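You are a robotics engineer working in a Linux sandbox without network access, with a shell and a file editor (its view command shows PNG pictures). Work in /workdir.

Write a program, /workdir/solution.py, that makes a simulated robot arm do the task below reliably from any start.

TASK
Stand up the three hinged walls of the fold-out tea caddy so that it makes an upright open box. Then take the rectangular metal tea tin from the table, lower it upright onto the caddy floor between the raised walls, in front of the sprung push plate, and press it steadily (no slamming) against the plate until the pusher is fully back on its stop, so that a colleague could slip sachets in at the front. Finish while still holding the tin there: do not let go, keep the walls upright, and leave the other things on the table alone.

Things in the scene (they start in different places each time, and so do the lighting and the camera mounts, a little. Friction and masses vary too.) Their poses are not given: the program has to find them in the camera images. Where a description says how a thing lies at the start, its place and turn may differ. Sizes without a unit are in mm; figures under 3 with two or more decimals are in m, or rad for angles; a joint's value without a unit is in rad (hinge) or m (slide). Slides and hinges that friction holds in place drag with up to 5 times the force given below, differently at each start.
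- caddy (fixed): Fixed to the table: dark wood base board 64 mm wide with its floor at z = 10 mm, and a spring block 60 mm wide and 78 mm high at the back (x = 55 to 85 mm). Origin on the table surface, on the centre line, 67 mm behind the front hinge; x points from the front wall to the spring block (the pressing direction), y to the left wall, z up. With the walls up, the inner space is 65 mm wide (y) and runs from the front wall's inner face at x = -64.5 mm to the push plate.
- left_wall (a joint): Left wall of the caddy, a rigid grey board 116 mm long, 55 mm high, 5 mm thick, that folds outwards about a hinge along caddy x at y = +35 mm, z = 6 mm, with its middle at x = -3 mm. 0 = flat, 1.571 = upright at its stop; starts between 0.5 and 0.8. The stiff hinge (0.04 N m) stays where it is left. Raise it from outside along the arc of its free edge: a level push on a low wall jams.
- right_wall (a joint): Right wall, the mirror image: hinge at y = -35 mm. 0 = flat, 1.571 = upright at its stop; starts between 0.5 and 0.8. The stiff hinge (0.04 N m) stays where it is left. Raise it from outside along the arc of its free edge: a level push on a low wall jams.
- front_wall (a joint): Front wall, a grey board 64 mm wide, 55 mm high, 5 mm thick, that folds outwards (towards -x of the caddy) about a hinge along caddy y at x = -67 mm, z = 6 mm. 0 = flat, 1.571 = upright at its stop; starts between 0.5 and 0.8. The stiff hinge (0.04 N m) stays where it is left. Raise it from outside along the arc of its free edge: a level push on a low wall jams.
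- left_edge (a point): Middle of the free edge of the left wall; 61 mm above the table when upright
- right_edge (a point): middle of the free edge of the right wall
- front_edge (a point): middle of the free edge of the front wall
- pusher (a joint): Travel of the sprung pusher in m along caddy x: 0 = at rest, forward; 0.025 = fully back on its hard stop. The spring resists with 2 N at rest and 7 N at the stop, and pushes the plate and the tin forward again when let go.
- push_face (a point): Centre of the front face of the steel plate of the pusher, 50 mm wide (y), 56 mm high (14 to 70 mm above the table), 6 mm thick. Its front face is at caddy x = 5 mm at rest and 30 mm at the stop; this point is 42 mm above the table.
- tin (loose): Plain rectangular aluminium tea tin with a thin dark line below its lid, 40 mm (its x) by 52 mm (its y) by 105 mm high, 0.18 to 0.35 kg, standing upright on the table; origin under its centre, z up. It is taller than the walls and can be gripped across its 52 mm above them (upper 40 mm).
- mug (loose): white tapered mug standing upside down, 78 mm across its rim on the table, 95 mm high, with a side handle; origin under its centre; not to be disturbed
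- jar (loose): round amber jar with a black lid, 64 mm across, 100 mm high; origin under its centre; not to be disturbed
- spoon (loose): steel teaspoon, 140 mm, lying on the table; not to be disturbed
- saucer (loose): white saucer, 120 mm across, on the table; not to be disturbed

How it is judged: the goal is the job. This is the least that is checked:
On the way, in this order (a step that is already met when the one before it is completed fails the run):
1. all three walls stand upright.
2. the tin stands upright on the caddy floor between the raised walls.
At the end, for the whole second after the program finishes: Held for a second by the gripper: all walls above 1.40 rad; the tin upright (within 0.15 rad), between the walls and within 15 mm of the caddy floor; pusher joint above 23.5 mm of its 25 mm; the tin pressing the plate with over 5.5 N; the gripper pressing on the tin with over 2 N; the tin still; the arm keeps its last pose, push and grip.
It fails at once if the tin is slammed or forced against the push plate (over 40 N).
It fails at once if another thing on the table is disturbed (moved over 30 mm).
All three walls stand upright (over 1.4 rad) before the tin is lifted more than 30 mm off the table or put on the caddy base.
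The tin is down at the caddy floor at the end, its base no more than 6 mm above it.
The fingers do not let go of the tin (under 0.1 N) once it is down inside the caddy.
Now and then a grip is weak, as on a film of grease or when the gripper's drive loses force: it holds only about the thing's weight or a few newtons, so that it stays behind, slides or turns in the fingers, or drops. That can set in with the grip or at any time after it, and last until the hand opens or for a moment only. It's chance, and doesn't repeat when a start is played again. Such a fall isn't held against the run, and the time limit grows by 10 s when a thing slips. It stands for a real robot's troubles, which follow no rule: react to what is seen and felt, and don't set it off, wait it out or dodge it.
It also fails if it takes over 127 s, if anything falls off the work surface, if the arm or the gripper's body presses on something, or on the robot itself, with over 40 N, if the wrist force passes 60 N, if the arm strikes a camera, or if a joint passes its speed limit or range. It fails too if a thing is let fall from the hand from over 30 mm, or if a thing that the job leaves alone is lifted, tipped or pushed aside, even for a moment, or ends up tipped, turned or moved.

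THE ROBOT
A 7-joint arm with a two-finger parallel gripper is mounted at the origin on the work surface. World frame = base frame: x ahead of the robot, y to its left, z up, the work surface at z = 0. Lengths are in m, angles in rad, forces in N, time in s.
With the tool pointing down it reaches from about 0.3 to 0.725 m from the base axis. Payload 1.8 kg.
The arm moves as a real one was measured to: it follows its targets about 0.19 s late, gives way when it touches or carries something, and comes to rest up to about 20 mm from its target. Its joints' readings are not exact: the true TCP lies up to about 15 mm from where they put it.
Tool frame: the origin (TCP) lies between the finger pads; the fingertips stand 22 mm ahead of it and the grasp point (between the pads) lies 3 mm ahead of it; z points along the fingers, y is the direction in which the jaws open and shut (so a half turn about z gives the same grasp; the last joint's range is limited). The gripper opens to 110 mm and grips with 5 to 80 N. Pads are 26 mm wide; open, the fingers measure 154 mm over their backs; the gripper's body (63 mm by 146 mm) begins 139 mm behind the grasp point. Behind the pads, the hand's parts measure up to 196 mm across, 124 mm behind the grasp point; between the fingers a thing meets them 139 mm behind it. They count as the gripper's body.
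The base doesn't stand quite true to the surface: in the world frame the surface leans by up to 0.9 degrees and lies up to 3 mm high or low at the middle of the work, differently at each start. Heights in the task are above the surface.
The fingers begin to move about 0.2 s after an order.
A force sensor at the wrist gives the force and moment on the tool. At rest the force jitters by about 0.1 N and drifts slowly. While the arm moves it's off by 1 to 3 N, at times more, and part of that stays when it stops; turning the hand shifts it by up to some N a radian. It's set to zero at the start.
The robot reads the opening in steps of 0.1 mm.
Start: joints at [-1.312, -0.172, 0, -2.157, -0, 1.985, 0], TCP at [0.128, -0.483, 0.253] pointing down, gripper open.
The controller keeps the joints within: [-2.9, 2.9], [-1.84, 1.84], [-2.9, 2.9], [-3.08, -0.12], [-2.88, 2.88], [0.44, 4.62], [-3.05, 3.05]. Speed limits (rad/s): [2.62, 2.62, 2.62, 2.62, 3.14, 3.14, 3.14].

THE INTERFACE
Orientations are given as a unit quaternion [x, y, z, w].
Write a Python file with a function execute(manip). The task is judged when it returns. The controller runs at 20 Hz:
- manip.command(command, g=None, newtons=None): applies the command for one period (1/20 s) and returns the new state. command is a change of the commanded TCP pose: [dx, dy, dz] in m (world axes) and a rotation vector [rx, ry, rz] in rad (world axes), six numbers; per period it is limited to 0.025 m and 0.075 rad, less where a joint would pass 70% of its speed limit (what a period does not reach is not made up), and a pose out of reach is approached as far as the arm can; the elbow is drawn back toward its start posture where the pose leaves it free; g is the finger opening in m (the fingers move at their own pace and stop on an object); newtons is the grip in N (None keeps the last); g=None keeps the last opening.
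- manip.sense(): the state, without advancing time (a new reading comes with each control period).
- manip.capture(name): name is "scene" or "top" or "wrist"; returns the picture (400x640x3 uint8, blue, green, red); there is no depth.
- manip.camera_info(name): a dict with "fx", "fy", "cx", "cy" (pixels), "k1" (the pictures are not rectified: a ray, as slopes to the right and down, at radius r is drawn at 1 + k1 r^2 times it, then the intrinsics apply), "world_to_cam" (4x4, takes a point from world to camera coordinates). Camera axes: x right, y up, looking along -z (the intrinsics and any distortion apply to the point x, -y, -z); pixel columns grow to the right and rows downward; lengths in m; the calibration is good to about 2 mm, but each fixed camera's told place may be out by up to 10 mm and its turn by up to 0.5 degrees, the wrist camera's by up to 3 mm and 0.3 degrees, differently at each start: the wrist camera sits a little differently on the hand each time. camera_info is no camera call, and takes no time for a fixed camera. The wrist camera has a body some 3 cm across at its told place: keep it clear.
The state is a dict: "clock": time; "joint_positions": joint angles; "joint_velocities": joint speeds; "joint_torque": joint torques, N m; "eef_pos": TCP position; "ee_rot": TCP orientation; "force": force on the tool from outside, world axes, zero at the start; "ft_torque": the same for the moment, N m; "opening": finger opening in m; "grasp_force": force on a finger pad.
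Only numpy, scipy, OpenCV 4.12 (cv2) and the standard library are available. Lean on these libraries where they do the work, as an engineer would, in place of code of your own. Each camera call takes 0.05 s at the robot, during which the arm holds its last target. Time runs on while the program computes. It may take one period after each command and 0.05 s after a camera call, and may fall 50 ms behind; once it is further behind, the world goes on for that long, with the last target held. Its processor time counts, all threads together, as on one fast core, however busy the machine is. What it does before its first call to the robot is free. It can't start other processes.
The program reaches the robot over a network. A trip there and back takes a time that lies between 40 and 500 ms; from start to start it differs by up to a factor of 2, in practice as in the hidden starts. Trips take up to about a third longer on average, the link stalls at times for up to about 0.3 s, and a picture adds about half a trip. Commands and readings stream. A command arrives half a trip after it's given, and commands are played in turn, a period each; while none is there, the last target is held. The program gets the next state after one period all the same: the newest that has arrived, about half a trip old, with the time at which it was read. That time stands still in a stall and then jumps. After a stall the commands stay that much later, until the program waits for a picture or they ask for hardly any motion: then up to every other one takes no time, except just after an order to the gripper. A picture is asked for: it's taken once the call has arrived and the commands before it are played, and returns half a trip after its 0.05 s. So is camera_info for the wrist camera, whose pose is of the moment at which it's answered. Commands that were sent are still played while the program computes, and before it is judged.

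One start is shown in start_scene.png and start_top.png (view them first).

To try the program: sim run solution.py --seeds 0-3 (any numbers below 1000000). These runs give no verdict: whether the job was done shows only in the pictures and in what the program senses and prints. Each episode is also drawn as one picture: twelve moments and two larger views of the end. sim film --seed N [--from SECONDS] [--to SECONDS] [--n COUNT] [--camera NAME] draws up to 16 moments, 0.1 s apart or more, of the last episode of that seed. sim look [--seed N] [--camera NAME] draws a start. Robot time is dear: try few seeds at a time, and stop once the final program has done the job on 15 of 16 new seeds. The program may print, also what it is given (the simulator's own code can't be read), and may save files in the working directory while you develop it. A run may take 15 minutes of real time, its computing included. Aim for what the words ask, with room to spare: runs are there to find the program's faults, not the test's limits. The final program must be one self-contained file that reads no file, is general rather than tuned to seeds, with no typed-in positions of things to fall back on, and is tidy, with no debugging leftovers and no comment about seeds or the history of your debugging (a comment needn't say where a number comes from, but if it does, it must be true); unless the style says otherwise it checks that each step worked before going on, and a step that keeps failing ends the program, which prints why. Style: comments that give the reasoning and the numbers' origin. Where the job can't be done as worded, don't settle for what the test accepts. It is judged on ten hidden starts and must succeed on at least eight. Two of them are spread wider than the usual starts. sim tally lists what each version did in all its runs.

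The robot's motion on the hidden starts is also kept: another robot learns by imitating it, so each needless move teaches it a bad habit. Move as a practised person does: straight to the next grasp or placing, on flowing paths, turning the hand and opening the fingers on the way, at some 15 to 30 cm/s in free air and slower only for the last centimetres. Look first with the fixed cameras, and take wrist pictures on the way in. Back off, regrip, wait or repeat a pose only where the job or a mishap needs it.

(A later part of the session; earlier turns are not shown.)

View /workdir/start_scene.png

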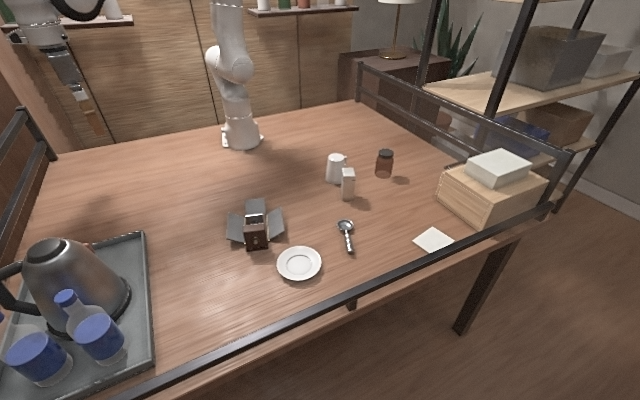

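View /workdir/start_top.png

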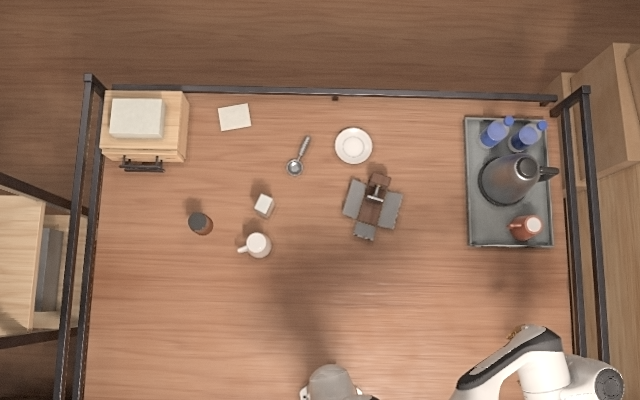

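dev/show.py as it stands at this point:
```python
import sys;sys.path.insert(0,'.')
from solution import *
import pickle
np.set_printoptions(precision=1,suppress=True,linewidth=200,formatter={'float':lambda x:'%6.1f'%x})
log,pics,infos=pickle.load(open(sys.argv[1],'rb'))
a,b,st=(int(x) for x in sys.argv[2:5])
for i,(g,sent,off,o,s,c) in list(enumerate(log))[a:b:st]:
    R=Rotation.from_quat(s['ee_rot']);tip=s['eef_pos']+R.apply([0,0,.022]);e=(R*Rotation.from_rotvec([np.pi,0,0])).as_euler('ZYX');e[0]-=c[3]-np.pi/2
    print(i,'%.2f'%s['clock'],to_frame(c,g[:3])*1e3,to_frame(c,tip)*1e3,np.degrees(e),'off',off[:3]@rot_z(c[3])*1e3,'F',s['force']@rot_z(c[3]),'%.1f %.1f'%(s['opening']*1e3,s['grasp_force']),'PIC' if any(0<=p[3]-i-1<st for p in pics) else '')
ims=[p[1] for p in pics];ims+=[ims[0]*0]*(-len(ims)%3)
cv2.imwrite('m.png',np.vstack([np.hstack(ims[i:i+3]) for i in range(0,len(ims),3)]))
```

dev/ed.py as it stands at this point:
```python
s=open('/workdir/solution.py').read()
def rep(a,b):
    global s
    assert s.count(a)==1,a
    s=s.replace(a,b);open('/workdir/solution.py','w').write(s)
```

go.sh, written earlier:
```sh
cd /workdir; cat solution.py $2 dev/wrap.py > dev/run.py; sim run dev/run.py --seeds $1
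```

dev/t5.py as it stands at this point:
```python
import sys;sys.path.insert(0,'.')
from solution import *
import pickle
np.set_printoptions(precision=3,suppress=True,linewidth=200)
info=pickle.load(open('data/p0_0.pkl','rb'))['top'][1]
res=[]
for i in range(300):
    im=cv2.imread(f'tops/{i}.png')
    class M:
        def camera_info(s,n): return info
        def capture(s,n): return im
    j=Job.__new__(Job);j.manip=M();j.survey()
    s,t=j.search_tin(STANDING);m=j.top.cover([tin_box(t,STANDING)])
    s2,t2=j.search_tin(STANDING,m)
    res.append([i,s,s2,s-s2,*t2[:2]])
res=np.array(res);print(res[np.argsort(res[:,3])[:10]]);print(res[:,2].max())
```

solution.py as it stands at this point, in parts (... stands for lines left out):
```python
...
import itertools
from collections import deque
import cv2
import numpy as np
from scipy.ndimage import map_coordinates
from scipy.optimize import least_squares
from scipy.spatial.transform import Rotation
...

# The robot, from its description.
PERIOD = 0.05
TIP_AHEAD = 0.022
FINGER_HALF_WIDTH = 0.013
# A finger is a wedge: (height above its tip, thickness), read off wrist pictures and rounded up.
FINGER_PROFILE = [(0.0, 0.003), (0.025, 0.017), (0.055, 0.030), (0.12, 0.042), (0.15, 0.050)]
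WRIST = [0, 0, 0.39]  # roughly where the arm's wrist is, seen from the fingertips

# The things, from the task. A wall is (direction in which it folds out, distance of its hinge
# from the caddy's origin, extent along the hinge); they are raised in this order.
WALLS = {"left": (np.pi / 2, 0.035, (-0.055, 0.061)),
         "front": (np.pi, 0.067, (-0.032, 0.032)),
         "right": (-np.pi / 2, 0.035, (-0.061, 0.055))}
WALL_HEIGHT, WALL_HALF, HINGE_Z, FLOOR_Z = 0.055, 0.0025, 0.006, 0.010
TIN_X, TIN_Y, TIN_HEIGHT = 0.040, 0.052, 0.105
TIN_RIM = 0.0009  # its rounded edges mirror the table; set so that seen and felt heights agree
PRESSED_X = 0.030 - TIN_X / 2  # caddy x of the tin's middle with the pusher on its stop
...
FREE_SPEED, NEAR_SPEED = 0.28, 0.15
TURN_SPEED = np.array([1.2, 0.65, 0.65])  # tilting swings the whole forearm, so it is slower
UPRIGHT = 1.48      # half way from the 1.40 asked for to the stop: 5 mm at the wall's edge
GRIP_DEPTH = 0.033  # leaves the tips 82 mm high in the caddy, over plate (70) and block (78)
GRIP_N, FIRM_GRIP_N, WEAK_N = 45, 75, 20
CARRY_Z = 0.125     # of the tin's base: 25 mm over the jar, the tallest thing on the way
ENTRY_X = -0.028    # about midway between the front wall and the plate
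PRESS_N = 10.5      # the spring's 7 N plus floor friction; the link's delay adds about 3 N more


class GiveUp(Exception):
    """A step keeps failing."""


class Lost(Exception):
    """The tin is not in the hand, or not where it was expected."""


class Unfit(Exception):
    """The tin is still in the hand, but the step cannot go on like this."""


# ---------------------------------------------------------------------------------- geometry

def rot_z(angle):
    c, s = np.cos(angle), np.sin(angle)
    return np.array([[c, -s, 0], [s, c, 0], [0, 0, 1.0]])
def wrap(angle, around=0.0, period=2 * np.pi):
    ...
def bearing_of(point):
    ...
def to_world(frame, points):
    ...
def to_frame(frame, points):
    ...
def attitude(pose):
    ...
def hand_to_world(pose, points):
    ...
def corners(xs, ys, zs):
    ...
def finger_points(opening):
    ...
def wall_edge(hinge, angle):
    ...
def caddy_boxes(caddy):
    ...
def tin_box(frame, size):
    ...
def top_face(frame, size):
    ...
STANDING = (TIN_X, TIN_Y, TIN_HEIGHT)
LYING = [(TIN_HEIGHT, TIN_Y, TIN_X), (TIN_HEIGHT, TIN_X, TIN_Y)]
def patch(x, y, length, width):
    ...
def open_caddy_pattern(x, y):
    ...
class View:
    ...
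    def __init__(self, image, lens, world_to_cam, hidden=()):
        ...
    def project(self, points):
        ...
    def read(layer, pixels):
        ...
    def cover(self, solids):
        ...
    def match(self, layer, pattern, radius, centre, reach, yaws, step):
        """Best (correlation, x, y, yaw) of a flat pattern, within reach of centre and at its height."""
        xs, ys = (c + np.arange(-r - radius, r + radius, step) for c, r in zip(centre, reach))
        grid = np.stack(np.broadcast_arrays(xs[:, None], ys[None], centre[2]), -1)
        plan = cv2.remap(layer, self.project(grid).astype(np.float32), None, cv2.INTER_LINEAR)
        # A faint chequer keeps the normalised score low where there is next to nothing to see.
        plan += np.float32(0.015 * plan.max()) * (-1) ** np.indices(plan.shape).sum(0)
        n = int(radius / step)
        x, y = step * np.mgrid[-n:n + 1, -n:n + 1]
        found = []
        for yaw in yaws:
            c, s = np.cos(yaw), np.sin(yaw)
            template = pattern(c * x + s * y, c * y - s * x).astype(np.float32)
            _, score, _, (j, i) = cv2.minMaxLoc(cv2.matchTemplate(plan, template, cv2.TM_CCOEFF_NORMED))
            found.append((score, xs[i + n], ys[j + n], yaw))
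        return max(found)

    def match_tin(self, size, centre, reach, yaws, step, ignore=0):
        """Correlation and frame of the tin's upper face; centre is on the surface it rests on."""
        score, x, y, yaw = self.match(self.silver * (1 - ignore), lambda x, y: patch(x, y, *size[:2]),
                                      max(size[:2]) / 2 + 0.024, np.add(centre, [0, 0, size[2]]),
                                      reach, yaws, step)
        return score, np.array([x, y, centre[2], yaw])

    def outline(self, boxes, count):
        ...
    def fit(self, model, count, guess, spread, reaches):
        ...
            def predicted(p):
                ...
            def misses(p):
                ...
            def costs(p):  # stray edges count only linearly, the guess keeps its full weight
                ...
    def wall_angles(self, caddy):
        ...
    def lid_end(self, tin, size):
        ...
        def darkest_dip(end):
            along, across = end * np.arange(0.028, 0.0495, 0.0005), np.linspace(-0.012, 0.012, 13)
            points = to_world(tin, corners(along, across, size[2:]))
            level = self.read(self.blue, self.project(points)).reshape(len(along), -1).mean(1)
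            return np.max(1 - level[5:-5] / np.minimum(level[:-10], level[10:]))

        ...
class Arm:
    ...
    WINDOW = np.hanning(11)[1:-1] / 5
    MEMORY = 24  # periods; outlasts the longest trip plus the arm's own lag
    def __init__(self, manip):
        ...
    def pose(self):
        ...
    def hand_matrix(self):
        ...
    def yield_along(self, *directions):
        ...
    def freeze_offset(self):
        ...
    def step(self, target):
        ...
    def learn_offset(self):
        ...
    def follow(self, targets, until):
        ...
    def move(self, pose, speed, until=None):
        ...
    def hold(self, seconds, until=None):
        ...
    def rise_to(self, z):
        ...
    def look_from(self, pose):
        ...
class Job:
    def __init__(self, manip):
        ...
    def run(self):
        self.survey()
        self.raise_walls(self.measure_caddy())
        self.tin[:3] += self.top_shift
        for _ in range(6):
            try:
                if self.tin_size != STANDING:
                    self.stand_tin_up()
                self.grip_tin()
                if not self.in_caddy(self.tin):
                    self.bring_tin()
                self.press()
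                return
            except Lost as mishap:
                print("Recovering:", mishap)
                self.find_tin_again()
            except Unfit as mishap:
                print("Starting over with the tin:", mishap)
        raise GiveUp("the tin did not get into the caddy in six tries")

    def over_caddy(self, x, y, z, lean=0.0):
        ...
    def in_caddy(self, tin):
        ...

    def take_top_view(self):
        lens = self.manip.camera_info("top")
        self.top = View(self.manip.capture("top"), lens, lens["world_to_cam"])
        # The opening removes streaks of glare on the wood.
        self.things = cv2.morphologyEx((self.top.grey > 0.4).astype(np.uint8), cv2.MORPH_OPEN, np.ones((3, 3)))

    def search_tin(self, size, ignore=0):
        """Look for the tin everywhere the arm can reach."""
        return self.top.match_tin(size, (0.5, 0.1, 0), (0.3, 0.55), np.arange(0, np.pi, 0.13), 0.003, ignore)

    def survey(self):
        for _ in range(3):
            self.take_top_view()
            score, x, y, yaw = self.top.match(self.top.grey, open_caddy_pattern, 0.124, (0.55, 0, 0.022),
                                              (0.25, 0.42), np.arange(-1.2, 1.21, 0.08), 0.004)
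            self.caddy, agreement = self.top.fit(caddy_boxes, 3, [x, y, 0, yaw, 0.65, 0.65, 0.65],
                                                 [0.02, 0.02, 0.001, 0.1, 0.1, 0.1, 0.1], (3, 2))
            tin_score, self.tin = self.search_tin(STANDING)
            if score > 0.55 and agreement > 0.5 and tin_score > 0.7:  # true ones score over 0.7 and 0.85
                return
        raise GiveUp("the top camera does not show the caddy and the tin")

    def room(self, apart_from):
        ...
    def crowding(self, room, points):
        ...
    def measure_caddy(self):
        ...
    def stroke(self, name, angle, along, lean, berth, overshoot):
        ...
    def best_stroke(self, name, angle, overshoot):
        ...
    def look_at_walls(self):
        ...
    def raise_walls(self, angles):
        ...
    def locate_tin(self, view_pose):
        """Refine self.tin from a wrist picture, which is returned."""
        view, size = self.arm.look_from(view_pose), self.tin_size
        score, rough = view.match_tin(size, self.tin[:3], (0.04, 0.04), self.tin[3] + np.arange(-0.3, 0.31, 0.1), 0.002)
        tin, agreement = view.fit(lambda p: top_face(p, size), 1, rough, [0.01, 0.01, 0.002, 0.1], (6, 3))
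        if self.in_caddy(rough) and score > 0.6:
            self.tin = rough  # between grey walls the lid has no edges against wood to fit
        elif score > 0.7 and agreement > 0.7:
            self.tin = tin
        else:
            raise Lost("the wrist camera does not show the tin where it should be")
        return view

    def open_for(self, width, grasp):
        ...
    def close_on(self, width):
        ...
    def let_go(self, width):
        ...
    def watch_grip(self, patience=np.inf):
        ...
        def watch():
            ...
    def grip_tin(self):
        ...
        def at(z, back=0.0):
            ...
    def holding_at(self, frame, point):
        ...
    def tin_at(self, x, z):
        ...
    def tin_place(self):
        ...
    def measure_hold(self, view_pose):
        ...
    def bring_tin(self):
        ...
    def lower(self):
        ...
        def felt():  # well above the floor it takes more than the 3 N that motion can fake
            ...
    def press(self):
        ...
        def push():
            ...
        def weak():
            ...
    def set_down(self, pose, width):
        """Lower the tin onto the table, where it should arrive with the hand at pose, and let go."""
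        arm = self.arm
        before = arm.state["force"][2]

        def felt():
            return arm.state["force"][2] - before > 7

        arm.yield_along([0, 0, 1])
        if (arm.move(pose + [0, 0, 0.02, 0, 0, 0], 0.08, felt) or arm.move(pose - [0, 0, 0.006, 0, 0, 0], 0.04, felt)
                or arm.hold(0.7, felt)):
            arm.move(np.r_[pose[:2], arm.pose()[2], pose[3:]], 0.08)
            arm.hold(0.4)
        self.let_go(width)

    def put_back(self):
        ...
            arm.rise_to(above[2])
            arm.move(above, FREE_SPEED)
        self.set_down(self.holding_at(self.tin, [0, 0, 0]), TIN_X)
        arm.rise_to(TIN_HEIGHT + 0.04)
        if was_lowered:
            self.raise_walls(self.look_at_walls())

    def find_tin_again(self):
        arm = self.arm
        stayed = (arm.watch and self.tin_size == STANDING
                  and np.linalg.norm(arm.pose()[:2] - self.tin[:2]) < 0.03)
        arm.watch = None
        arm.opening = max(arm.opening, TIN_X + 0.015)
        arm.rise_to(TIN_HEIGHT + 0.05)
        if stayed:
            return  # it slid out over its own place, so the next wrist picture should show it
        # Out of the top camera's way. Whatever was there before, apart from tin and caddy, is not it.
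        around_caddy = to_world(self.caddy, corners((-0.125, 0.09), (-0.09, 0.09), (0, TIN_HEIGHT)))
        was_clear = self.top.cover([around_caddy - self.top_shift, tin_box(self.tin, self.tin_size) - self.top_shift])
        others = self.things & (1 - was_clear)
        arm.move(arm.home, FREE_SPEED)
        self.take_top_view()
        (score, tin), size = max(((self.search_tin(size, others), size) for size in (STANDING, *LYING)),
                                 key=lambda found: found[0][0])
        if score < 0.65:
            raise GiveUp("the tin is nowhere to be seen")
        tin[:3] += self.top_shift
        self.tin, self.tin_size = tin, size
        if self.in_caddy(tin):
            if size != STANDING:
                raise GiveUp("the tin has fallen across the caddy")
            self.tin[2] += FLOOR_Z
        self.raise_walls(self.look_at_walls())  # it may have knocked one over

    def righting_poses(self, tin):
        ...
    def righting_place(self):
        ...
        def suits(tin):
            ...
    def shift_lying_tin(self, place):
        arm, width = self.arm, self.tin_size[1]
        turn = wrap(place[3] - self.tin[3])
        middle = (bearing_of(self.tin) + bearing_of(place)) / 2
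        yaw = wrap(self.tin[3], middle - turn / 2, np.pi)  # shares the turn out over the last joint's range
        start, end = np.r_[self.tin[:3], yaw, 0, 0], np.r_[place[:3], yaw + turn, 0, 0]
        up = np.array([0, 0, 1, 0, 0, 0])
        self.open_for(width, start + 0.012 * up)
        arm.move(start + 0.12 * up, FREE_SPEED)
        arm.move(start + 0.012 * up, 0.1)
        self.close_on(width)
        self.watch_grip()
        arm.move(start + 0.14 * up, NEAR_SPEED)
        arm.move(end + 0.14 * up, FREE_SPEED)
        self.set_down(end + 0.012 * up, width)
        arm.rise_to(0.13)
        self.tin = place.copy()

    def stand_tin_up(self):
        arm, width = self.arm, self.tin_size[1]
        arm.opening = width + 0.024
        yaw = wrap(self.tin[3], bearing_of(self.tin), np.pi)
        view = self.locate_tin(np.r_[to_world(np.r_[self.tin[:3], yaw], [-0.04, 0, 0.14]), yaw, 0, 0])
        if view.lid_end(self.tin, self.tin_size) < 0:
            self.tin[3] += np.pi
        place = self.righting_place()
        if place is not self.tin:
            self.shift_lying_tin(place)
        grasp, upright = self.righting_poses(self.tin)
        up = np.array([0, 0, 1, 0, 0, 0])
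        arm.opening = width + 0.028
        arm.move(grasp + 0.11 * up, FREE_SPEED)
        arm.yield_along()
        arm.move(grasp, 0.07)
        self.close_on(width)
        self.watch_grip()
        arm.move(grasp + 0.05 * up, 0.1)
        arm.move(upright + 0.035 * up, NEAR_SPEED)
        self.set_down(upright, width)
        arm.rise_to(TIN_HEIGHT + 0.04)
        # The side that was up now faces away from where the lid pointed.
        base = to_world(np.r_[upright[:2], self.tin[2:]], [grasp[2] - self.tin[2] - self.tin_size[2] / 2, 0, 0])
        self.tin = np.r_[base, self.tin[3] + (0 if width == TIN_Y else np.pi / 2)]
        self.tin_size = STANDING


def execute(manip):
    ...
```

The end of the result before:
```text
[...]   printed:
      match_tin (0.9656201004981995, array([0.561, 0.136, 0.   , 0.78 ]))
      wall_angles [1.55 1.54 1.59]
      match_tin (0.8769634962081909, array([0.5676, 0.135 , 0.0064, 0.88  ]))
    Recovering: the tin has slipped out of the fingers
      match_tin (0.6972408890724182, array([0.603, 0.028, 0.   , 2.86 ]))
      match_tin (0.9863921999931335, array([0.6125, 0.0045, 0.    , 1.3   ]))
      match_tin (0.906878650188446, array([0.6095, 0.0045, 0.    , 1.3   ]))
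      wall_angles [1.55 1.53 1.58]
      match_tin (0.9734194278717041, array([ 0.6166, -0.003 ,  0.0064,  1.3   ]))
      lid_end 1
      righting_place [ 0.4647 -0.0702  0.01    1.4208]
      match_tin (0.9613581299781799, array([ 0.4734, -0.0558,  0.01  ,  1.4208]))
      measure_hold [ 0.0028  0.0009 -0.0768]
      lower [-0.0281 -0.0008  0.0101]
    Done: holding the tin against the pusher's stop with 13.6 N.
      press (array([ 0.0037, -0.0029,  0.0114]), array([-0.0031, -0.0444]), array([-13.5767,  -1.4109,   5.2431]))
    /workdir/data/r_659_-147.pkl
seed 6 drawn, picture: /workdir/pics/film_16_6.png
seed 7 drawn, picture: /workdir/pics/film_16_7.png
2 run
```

```bash
cd /workdir; sim film --seed 6 --from 22 --to 62 --n 16; python3 dev/show.py data/r_596_-148.pkl 0 0 1; python3 - <<'E'
import cv2,numpy as np
cv2.imwrite('m2.png',np.hstack([cv2.resize(cv2.imread(f'tops/{i}.png')[130:260,170:290],None,fx=3,fy=3,interpolation=cv2.INTER_CUBIC) for i in (227,245,88,289,26)]))
E
```

View /workdir/m.png

View /workdir/m2.png

```text
picture: /workdir/pics/part_0_6.png
```

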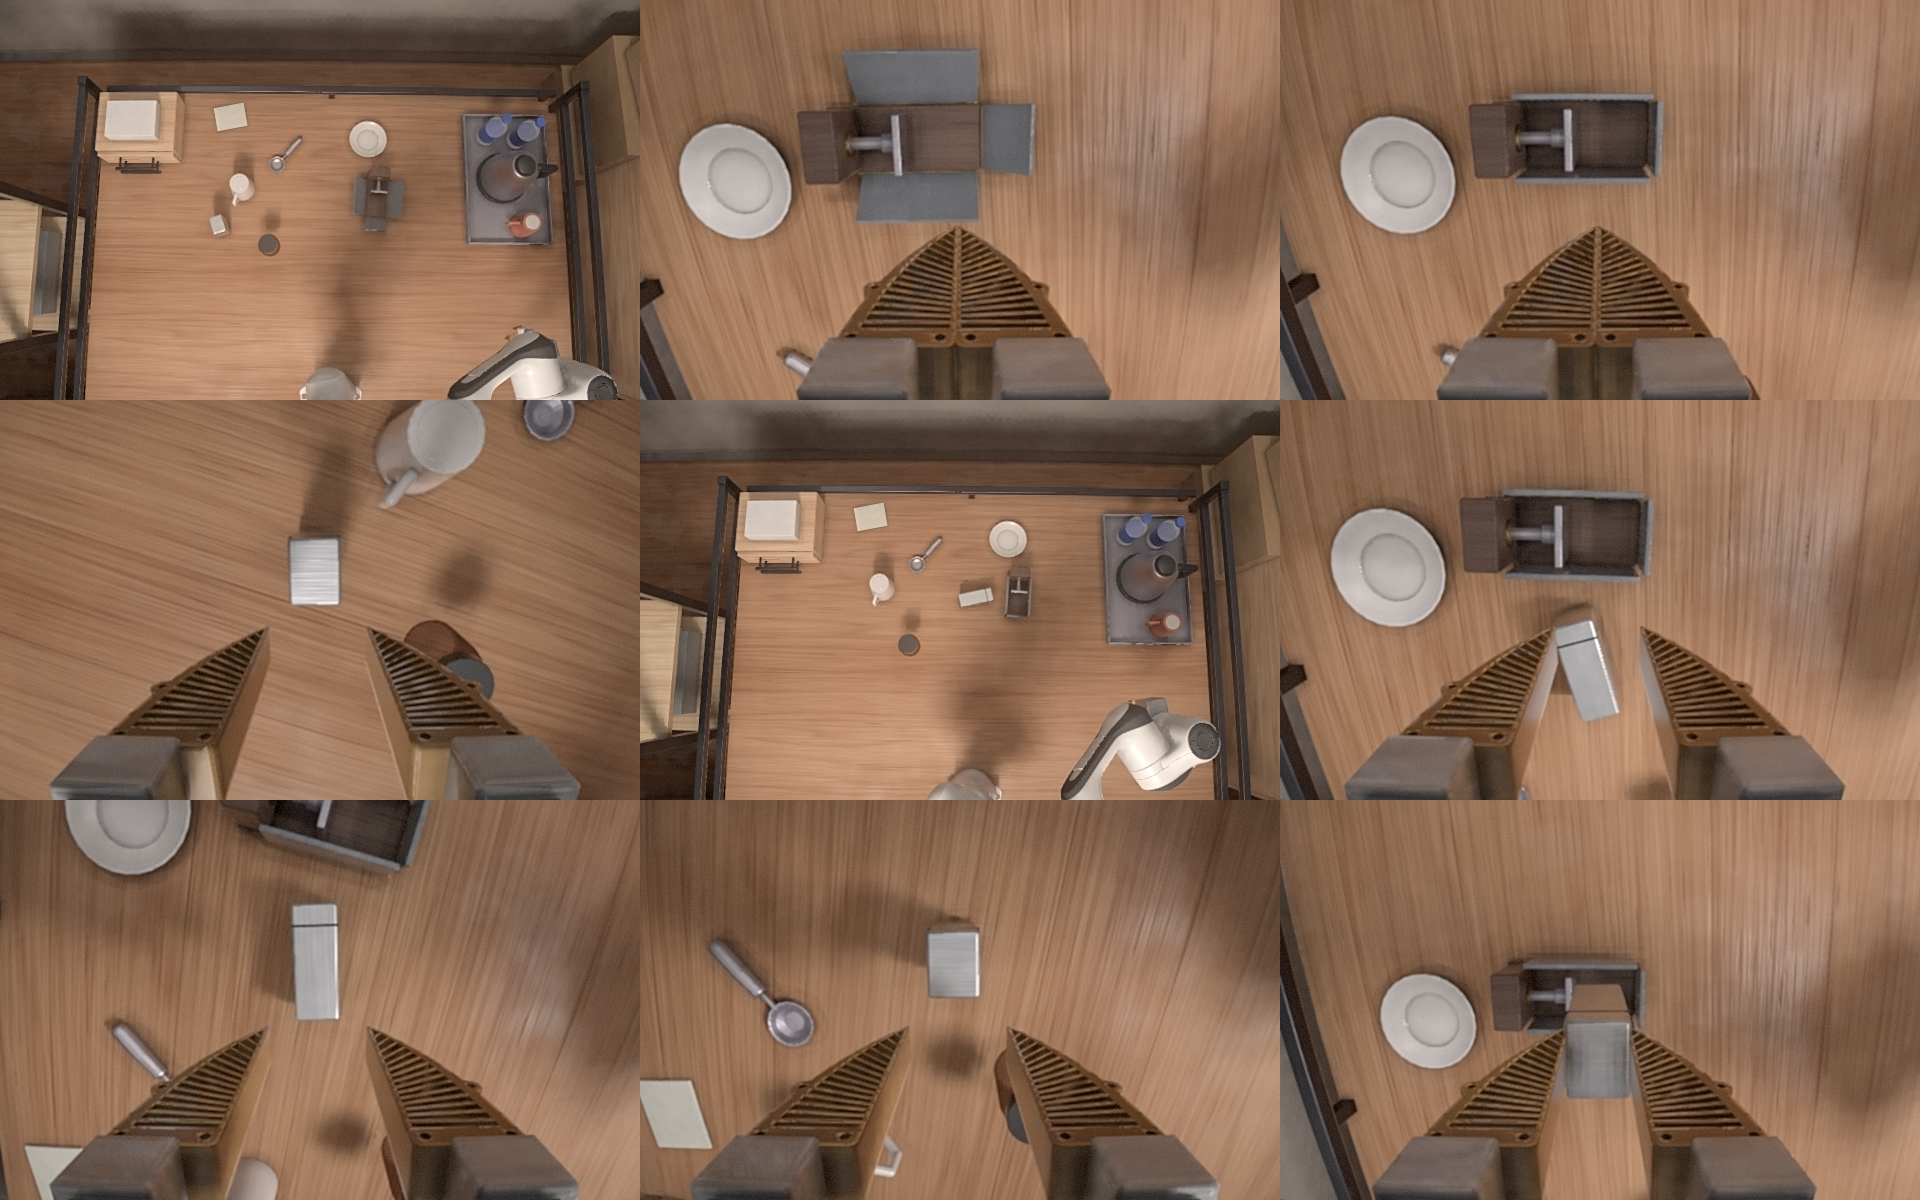

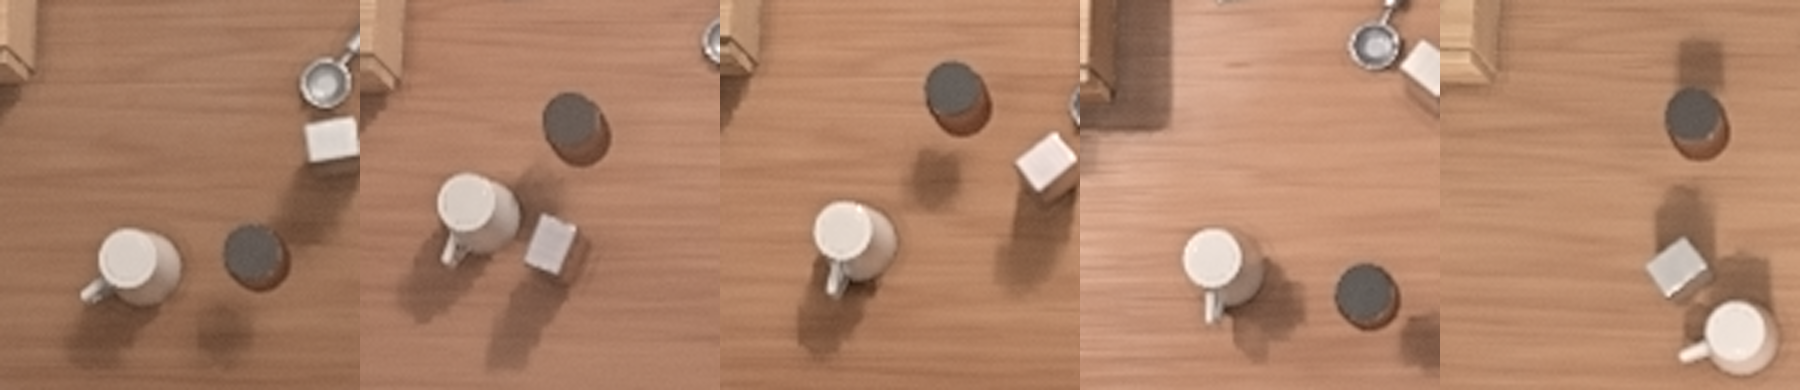

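```bash
cd /workdir; cat > dev/ed3.py <<'E'
from ed import *
rep('''        # A faint chequer keeps the normalised score low where there is next to nothing to see.
        plan += np.float32(0.015 * plan.max())''','''        # A fine chequer lowers the normalised score of faint look-alikes, such as the jar's dark lid.
        plan += np.float32(0.07 * plan.max())''')
rep("max(size[:2]) / 2 + 0.024","max(size[:2]) / 2 + 0.014")
rep("np.arange(0.028, 0.0495, 0.0005)","np.arange(0.024, 0.047, 0.0005)")
rep('''class Lost(Exception):
    """The tin is not in the hand, or not where it was expected."""
''','''class Lost(Exception):
    """The tin should be in the hand and is not."""


class Unseen(Exception):
    """The tin is not where it was expected."""
''')
rep('''            except Lost as mishap:
                print("Recovering:", mishap)
                self.find_tin_again()
''','''            except (Lost, Unseen) as mishap:
                print("Recovering:", mishap)
                self.find_tin_again(look_below=isinstance(mishap, Lost))
''')
rep('''        view, size = self.arm.look_from(view_pose), self.tin_size
        score, rough = view.match_tin(size, self.tin[:3], (0.04, 0.04), self.tin[3] + np.arange(-0.3, 0.31, 0.1), 0.002)
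        tin, agreement = view.fit(lambda p: top_face(p, size), 1, rough, [0.01, 0.01, 0.002, 0.1], (6, 3))
        if self.in_caddy(rough) and score > 0.6:
            self.tin = rough  # between grey walls the lid has no edges against wood to fit
        elif score > 0.7 and agreement > 0.7:
            self.tin = tin
        else:
            raise Lost("the wrist camera does not show the tin where it should be")
        return view
''','''        size, yaws = self.tin_size, self.tin[3] + np.arange(-0.4, 0.41, 0.1)
        for higher in (0, 0.04):  # a second angle changes what the metal mirrors
            view = self.arm.look_from(view_pose + higher * UP)
            score, rough = view.match_tin(size, self.tin[:3], (0.04, 0.04), yaws, 0.002)
            if self.in_caddy(rough) and score > 0.5:
                self.tin = rough  # between grey walls the lid has no edges against wood to fit
                return view
            tin, agreement = view.fit(lambda p: top_face(p, size), 1, rough, [0.01, 0.01, 0.002, 0.1], (6, 3))
            if score > 0.6 and agreement > 0.65:
                self.tin = tin
                return view
        raise Unseen("the wrist camera does not show the tin where it should be")
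''')
rep('''    def find_tin_again(self):
        arm = self.arm
        stayed = (arm.watch and self.tin_size == STANDING
                  and np.linalg.norm(arm.pose()[:2] - self.tin[:2]) < 0.03)
        arm.watch = None
        arm.opening = max(arm.opening, TIN_X + 0.015)
        arm.rise_to(TIN_HEIGHT + 0.05)
        if stayed:
            return  # it slid out over its own place, so the next wrist picture should show it
        # Out of the top camera's way. Whatever was there before, apart from tin and caddy, is not it.
        around_caddy = to_world(self.caddy, corners((-0.125, 0.09), (-0.09, 0.09), (0, TIN_HEIGHT)))
        was_clear = self.top.cover([around_caddy - self.top_shift, tin_box(self.tin, self.tin_size) - self.top_shift])
        others = self.things & (1 - was_clear)
        arm.move(arm.home, FREE_SPEED)
''','''    def find_tin_again(self, look_below):
        arm = self.arm
        lost_at = arm.pose()
        arm.watch = None
        arm.rise_to(TIN_HEIGHT + 0.05)
        if look_below and self.tin_size == STANDING:
            # Over its own place or over the caddy, it is most likely standing right there.
            if np.linalg.norm(lost_at[:2] - self.tin[:2]) < 0.03:
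                return
            if self.in_caddy(lost_at):
                self.tin = np.r_[to_world(self.caddy, [ENTRY_X, 0, FLOOR_Z]), self.caddy[3]]
                self.raise_walls(self.look_at_walls())
                return
        last_seen = self.top.cover([tin_box(self.tin, self.tin_size) - self.top_shift])
        if self.base is None:
            others = last_seen  # never held, so the top camera took something else for the tin
        else:  # whatever was already there, away from the caddy, is not the tin
            around_caddy = to_world(self.caddy, corners((-0.125, 0.09), (-0.09, 0.09), (0, TIN_HEIGHT)))
            others = self.things & (1 - last_seen) & (1 - self.top.cover([around_caddy - self.top_shift]))
        arm.move(arm.home, FREE_SPEED)  # out of the top camera's way
''')
rep('''WRIST = [0, 0, 0.39]''','''UP = np.array([0, 0, 1, 0, 0, 0])
WRIST = [0, 0, 0.39]''')
import ed,re
s=ed.s.replace("        up = np.array([0, 0, 1, 0, 0, 0])\n","").replace(" * up"," * UP").replace("[0, 0, 0.02, 0, 0, 0]","0.02 * UP").replace("[0, 0, 0.006, 0, 0, 0]","0.006 * UP")
open('/workdir/solution.py','w').write(s)
E
python3 dev/ed3.py; sed -i 's/^res=np.array(res);/res=np.array(res);print(res[:,1].min());/' dev/t5.py; python3 dev/t5.py
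```

```text
0.8984265923500061
[[289.      0.898   0.847   0.052   0.538  -0.076]
 [275.      0.924   0.861   0.063   0.475  -0.052]
 [ 82.      0.927   0.865   0.063   0.487  -0.07 ]
 [ 11.      0.909   0.845   0.064   0.463  -0.169]
 [ 27.      0.943   0.873   0.07    0.511  -0.175]
 [199.      0.95    0.878   0.072   0.586  -0.118]
 [ 70.      0.932   0.859   0.073   0.55   -0.181]
 [259.      0.934   0.857   0.077   0.526  -0.034]
 [226.      0.929   0.852   0.077   0.496  -0.121]
 [269.      0.948   0.868   0.079   0.385  -0.169]]
0.8782309293746948
```

```bash
cd /workdir; cat > dev/ed4.py <<'E'
from ed import *
rep("self.search_tin(STANDING)","self.search_tin(STANDING, self.top.cover(caddy_boxes(self.caddy)))")
rep("def search_tin(self, size, ignore=0):","def search_tin(self, size, ignore):")
E
python3 dev/ed4.py; sed -i 's/s,t=j.search_tin(STANDING);m=j.top.cover(\[tin_box(t,STANDING)\])/c=j.top.cover(caddy_boxes(j.caddy));s,t=j.search_tin(STANDING,c);m=c|j.top.cover([tin_box(t,STANDING)])/' dev/t5.py; python3 dev/t5.py
gen(){ cat > dev/inj.py <<E

_b=Job.$1
def _bt(self):
    if not hasattr(self,'did'):
        self.did=1;n0=len(self.manip.log);sp=self.manip;st={'on':True}
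        def inj(g,n):
            k=len(sp.log)-n0
            if k>=$2 and g>0.03: st['on']=False
            return $3
        sp.inject=inj
    _b(self)
Job.$1=_bt
E
}
gen bring_tin 0 "(g,5) if st['on'] else (g,n)"; sh dev/go.sh 8 dev/inj.py
gen press 20 "(g,5) if st['on'] and k>=20 else (g,n)"; sh dev/go.sh 9 dev/inj.py
gen lower 10 "(0.05,n) if 10<=k<18 else (g,n)"; sh dev/go.sh 10 dev/inj.py
```

```text
0.8984266519546509
[[289.      0.898   0.829   0.07    0.514   0.377]
 [245.      0.899   0.807   0.092   0.736   0.14 ]
 [231.      0.94    0.848   0.092   0.673   0.245]
 [122.      0.924   0.818   0.106   0.511   0.389]
 [215.      0.926   0.82    0.106   0.589   0.263]
 [235.      0.931   0.823   0.108   0.514   0.368]
 [ 82.      0.927   0.817   0.11    0.682   0.143]
 [ 85.      0.93    0.819   0.111   0.622   0.242]
 [112.      0.925   0.812   0.112   0.694   0.314]
 [130.      0.927   0.814   0.112   0.52    0.218]]
0.8478850722312927
seed 8: ran (42.55 s, 0.13 s of it while the program computed)
  peaks (forces smoothed over 0.04 s; joint_speed as a share of its limit): {'wrist_N': 13.88, 'joint_speed': 0.66}
  printed:
      match_tin (0.9336481094360352, array([0.49 , 0.263, 0.   , 1.82 ]))
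      wall_angles [1.56 1.56 1.57]
      match_tin (0.9402716159820557, array([0.4961, 0.267 , 0.0063, 1.92  ]))
    Starting over with the tin: the grip has gone weak
      match_tin (0.9332577586174011, array([0.4962, 0.2626, 0.0078, 1.9157]))
      measure_hold [ 0.0048  0.0006 -0.0836]
      lower [-0.0267 -0.0008  0.0071]
    Done: holding the tin against the pusher's stop with 13.2 N.
      press (array([0.0063, 0.0015, 0.0078]), array([ 0.0093, -0.0366]), array([-13.2253,  -1.3216,   6.0453]))
    /workdir/data/r_588_-15.pkl
seed 8 drawn, picture: /workdir/pics/film_17_8.png
1 run
seed 9: ran (35.94 s, 0.13 s of it while the program computed)
  peaks (forces smoothed over 0.04 s; joint_speed as a share of its limit): {'wrist_N': 13.96, 'joint_speed': 0.46}
  printed:
      match_tin (0.9248501062393188, array([0.547, 0.44 , 0.   , 1.3  ]))
      wall_angles [1.51 1.56 1.54]
      match_tin (0.9289989471435547, array([0.5451, 0.435 , 0.006 , 1.3   ]))
      measure_hold [-0.0029 -0.0013 -0.0777]
      lower [-0.025   0.0049  0.0077]
    Pressing again: the grip has gone weak
    Done: holding the tin against the pusher's stop with 13.9 N.
      press (array([ 0.0076, -0.0016,  0.0104]), array([ 0.0016, -0.0289]), array([-13.8616,  -0.323 ,   5.9318]))
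    /workdir/data/r_664_-89.pkl
seed 9 drawn, picture: /workdir/pics/film_18_9.png
1 run
seed 10: ran (35.13 s, 0.12 s of it while the program computed)
  peaks (forces smoothed over 0.04 s; joint_speed as a share of its limit): {'wrist_N': 15.03, 'joint_speed': 0.67}
  printed:
      match_tin (0.9259180426597595, array([0.433, 0.125, 0.   , 1.17 ]))
      wall_angles [1.58 1.56 1.56]
      match_tin (0.9256259799003601, array([0.4417, 0.1226, 0.0051, 1.17  ]))
      measure_hold [ 0.0024  0.0016 -0.0742]
    Recovering: the tin has slipped out of the fingers
      wall_angles [1.57 1.51 1.57]
      match_tin (0.8052712082862854, array([ 0.5502, -0.1999,  0.0152, -0.1813]))
    Done: holding the tin against the pusher's stop with 13.8 N.
      press (array([0.0021, 0.0009, 0.0107]), array([ 0.005 , -0.0442]), array([-13.8026,   0.7487,   4.797 ]))
    /workdir/data/r_565_-196.pkl
seed 10 drawn, picture: /workdir/pics/film_19_10.png
1 run
```

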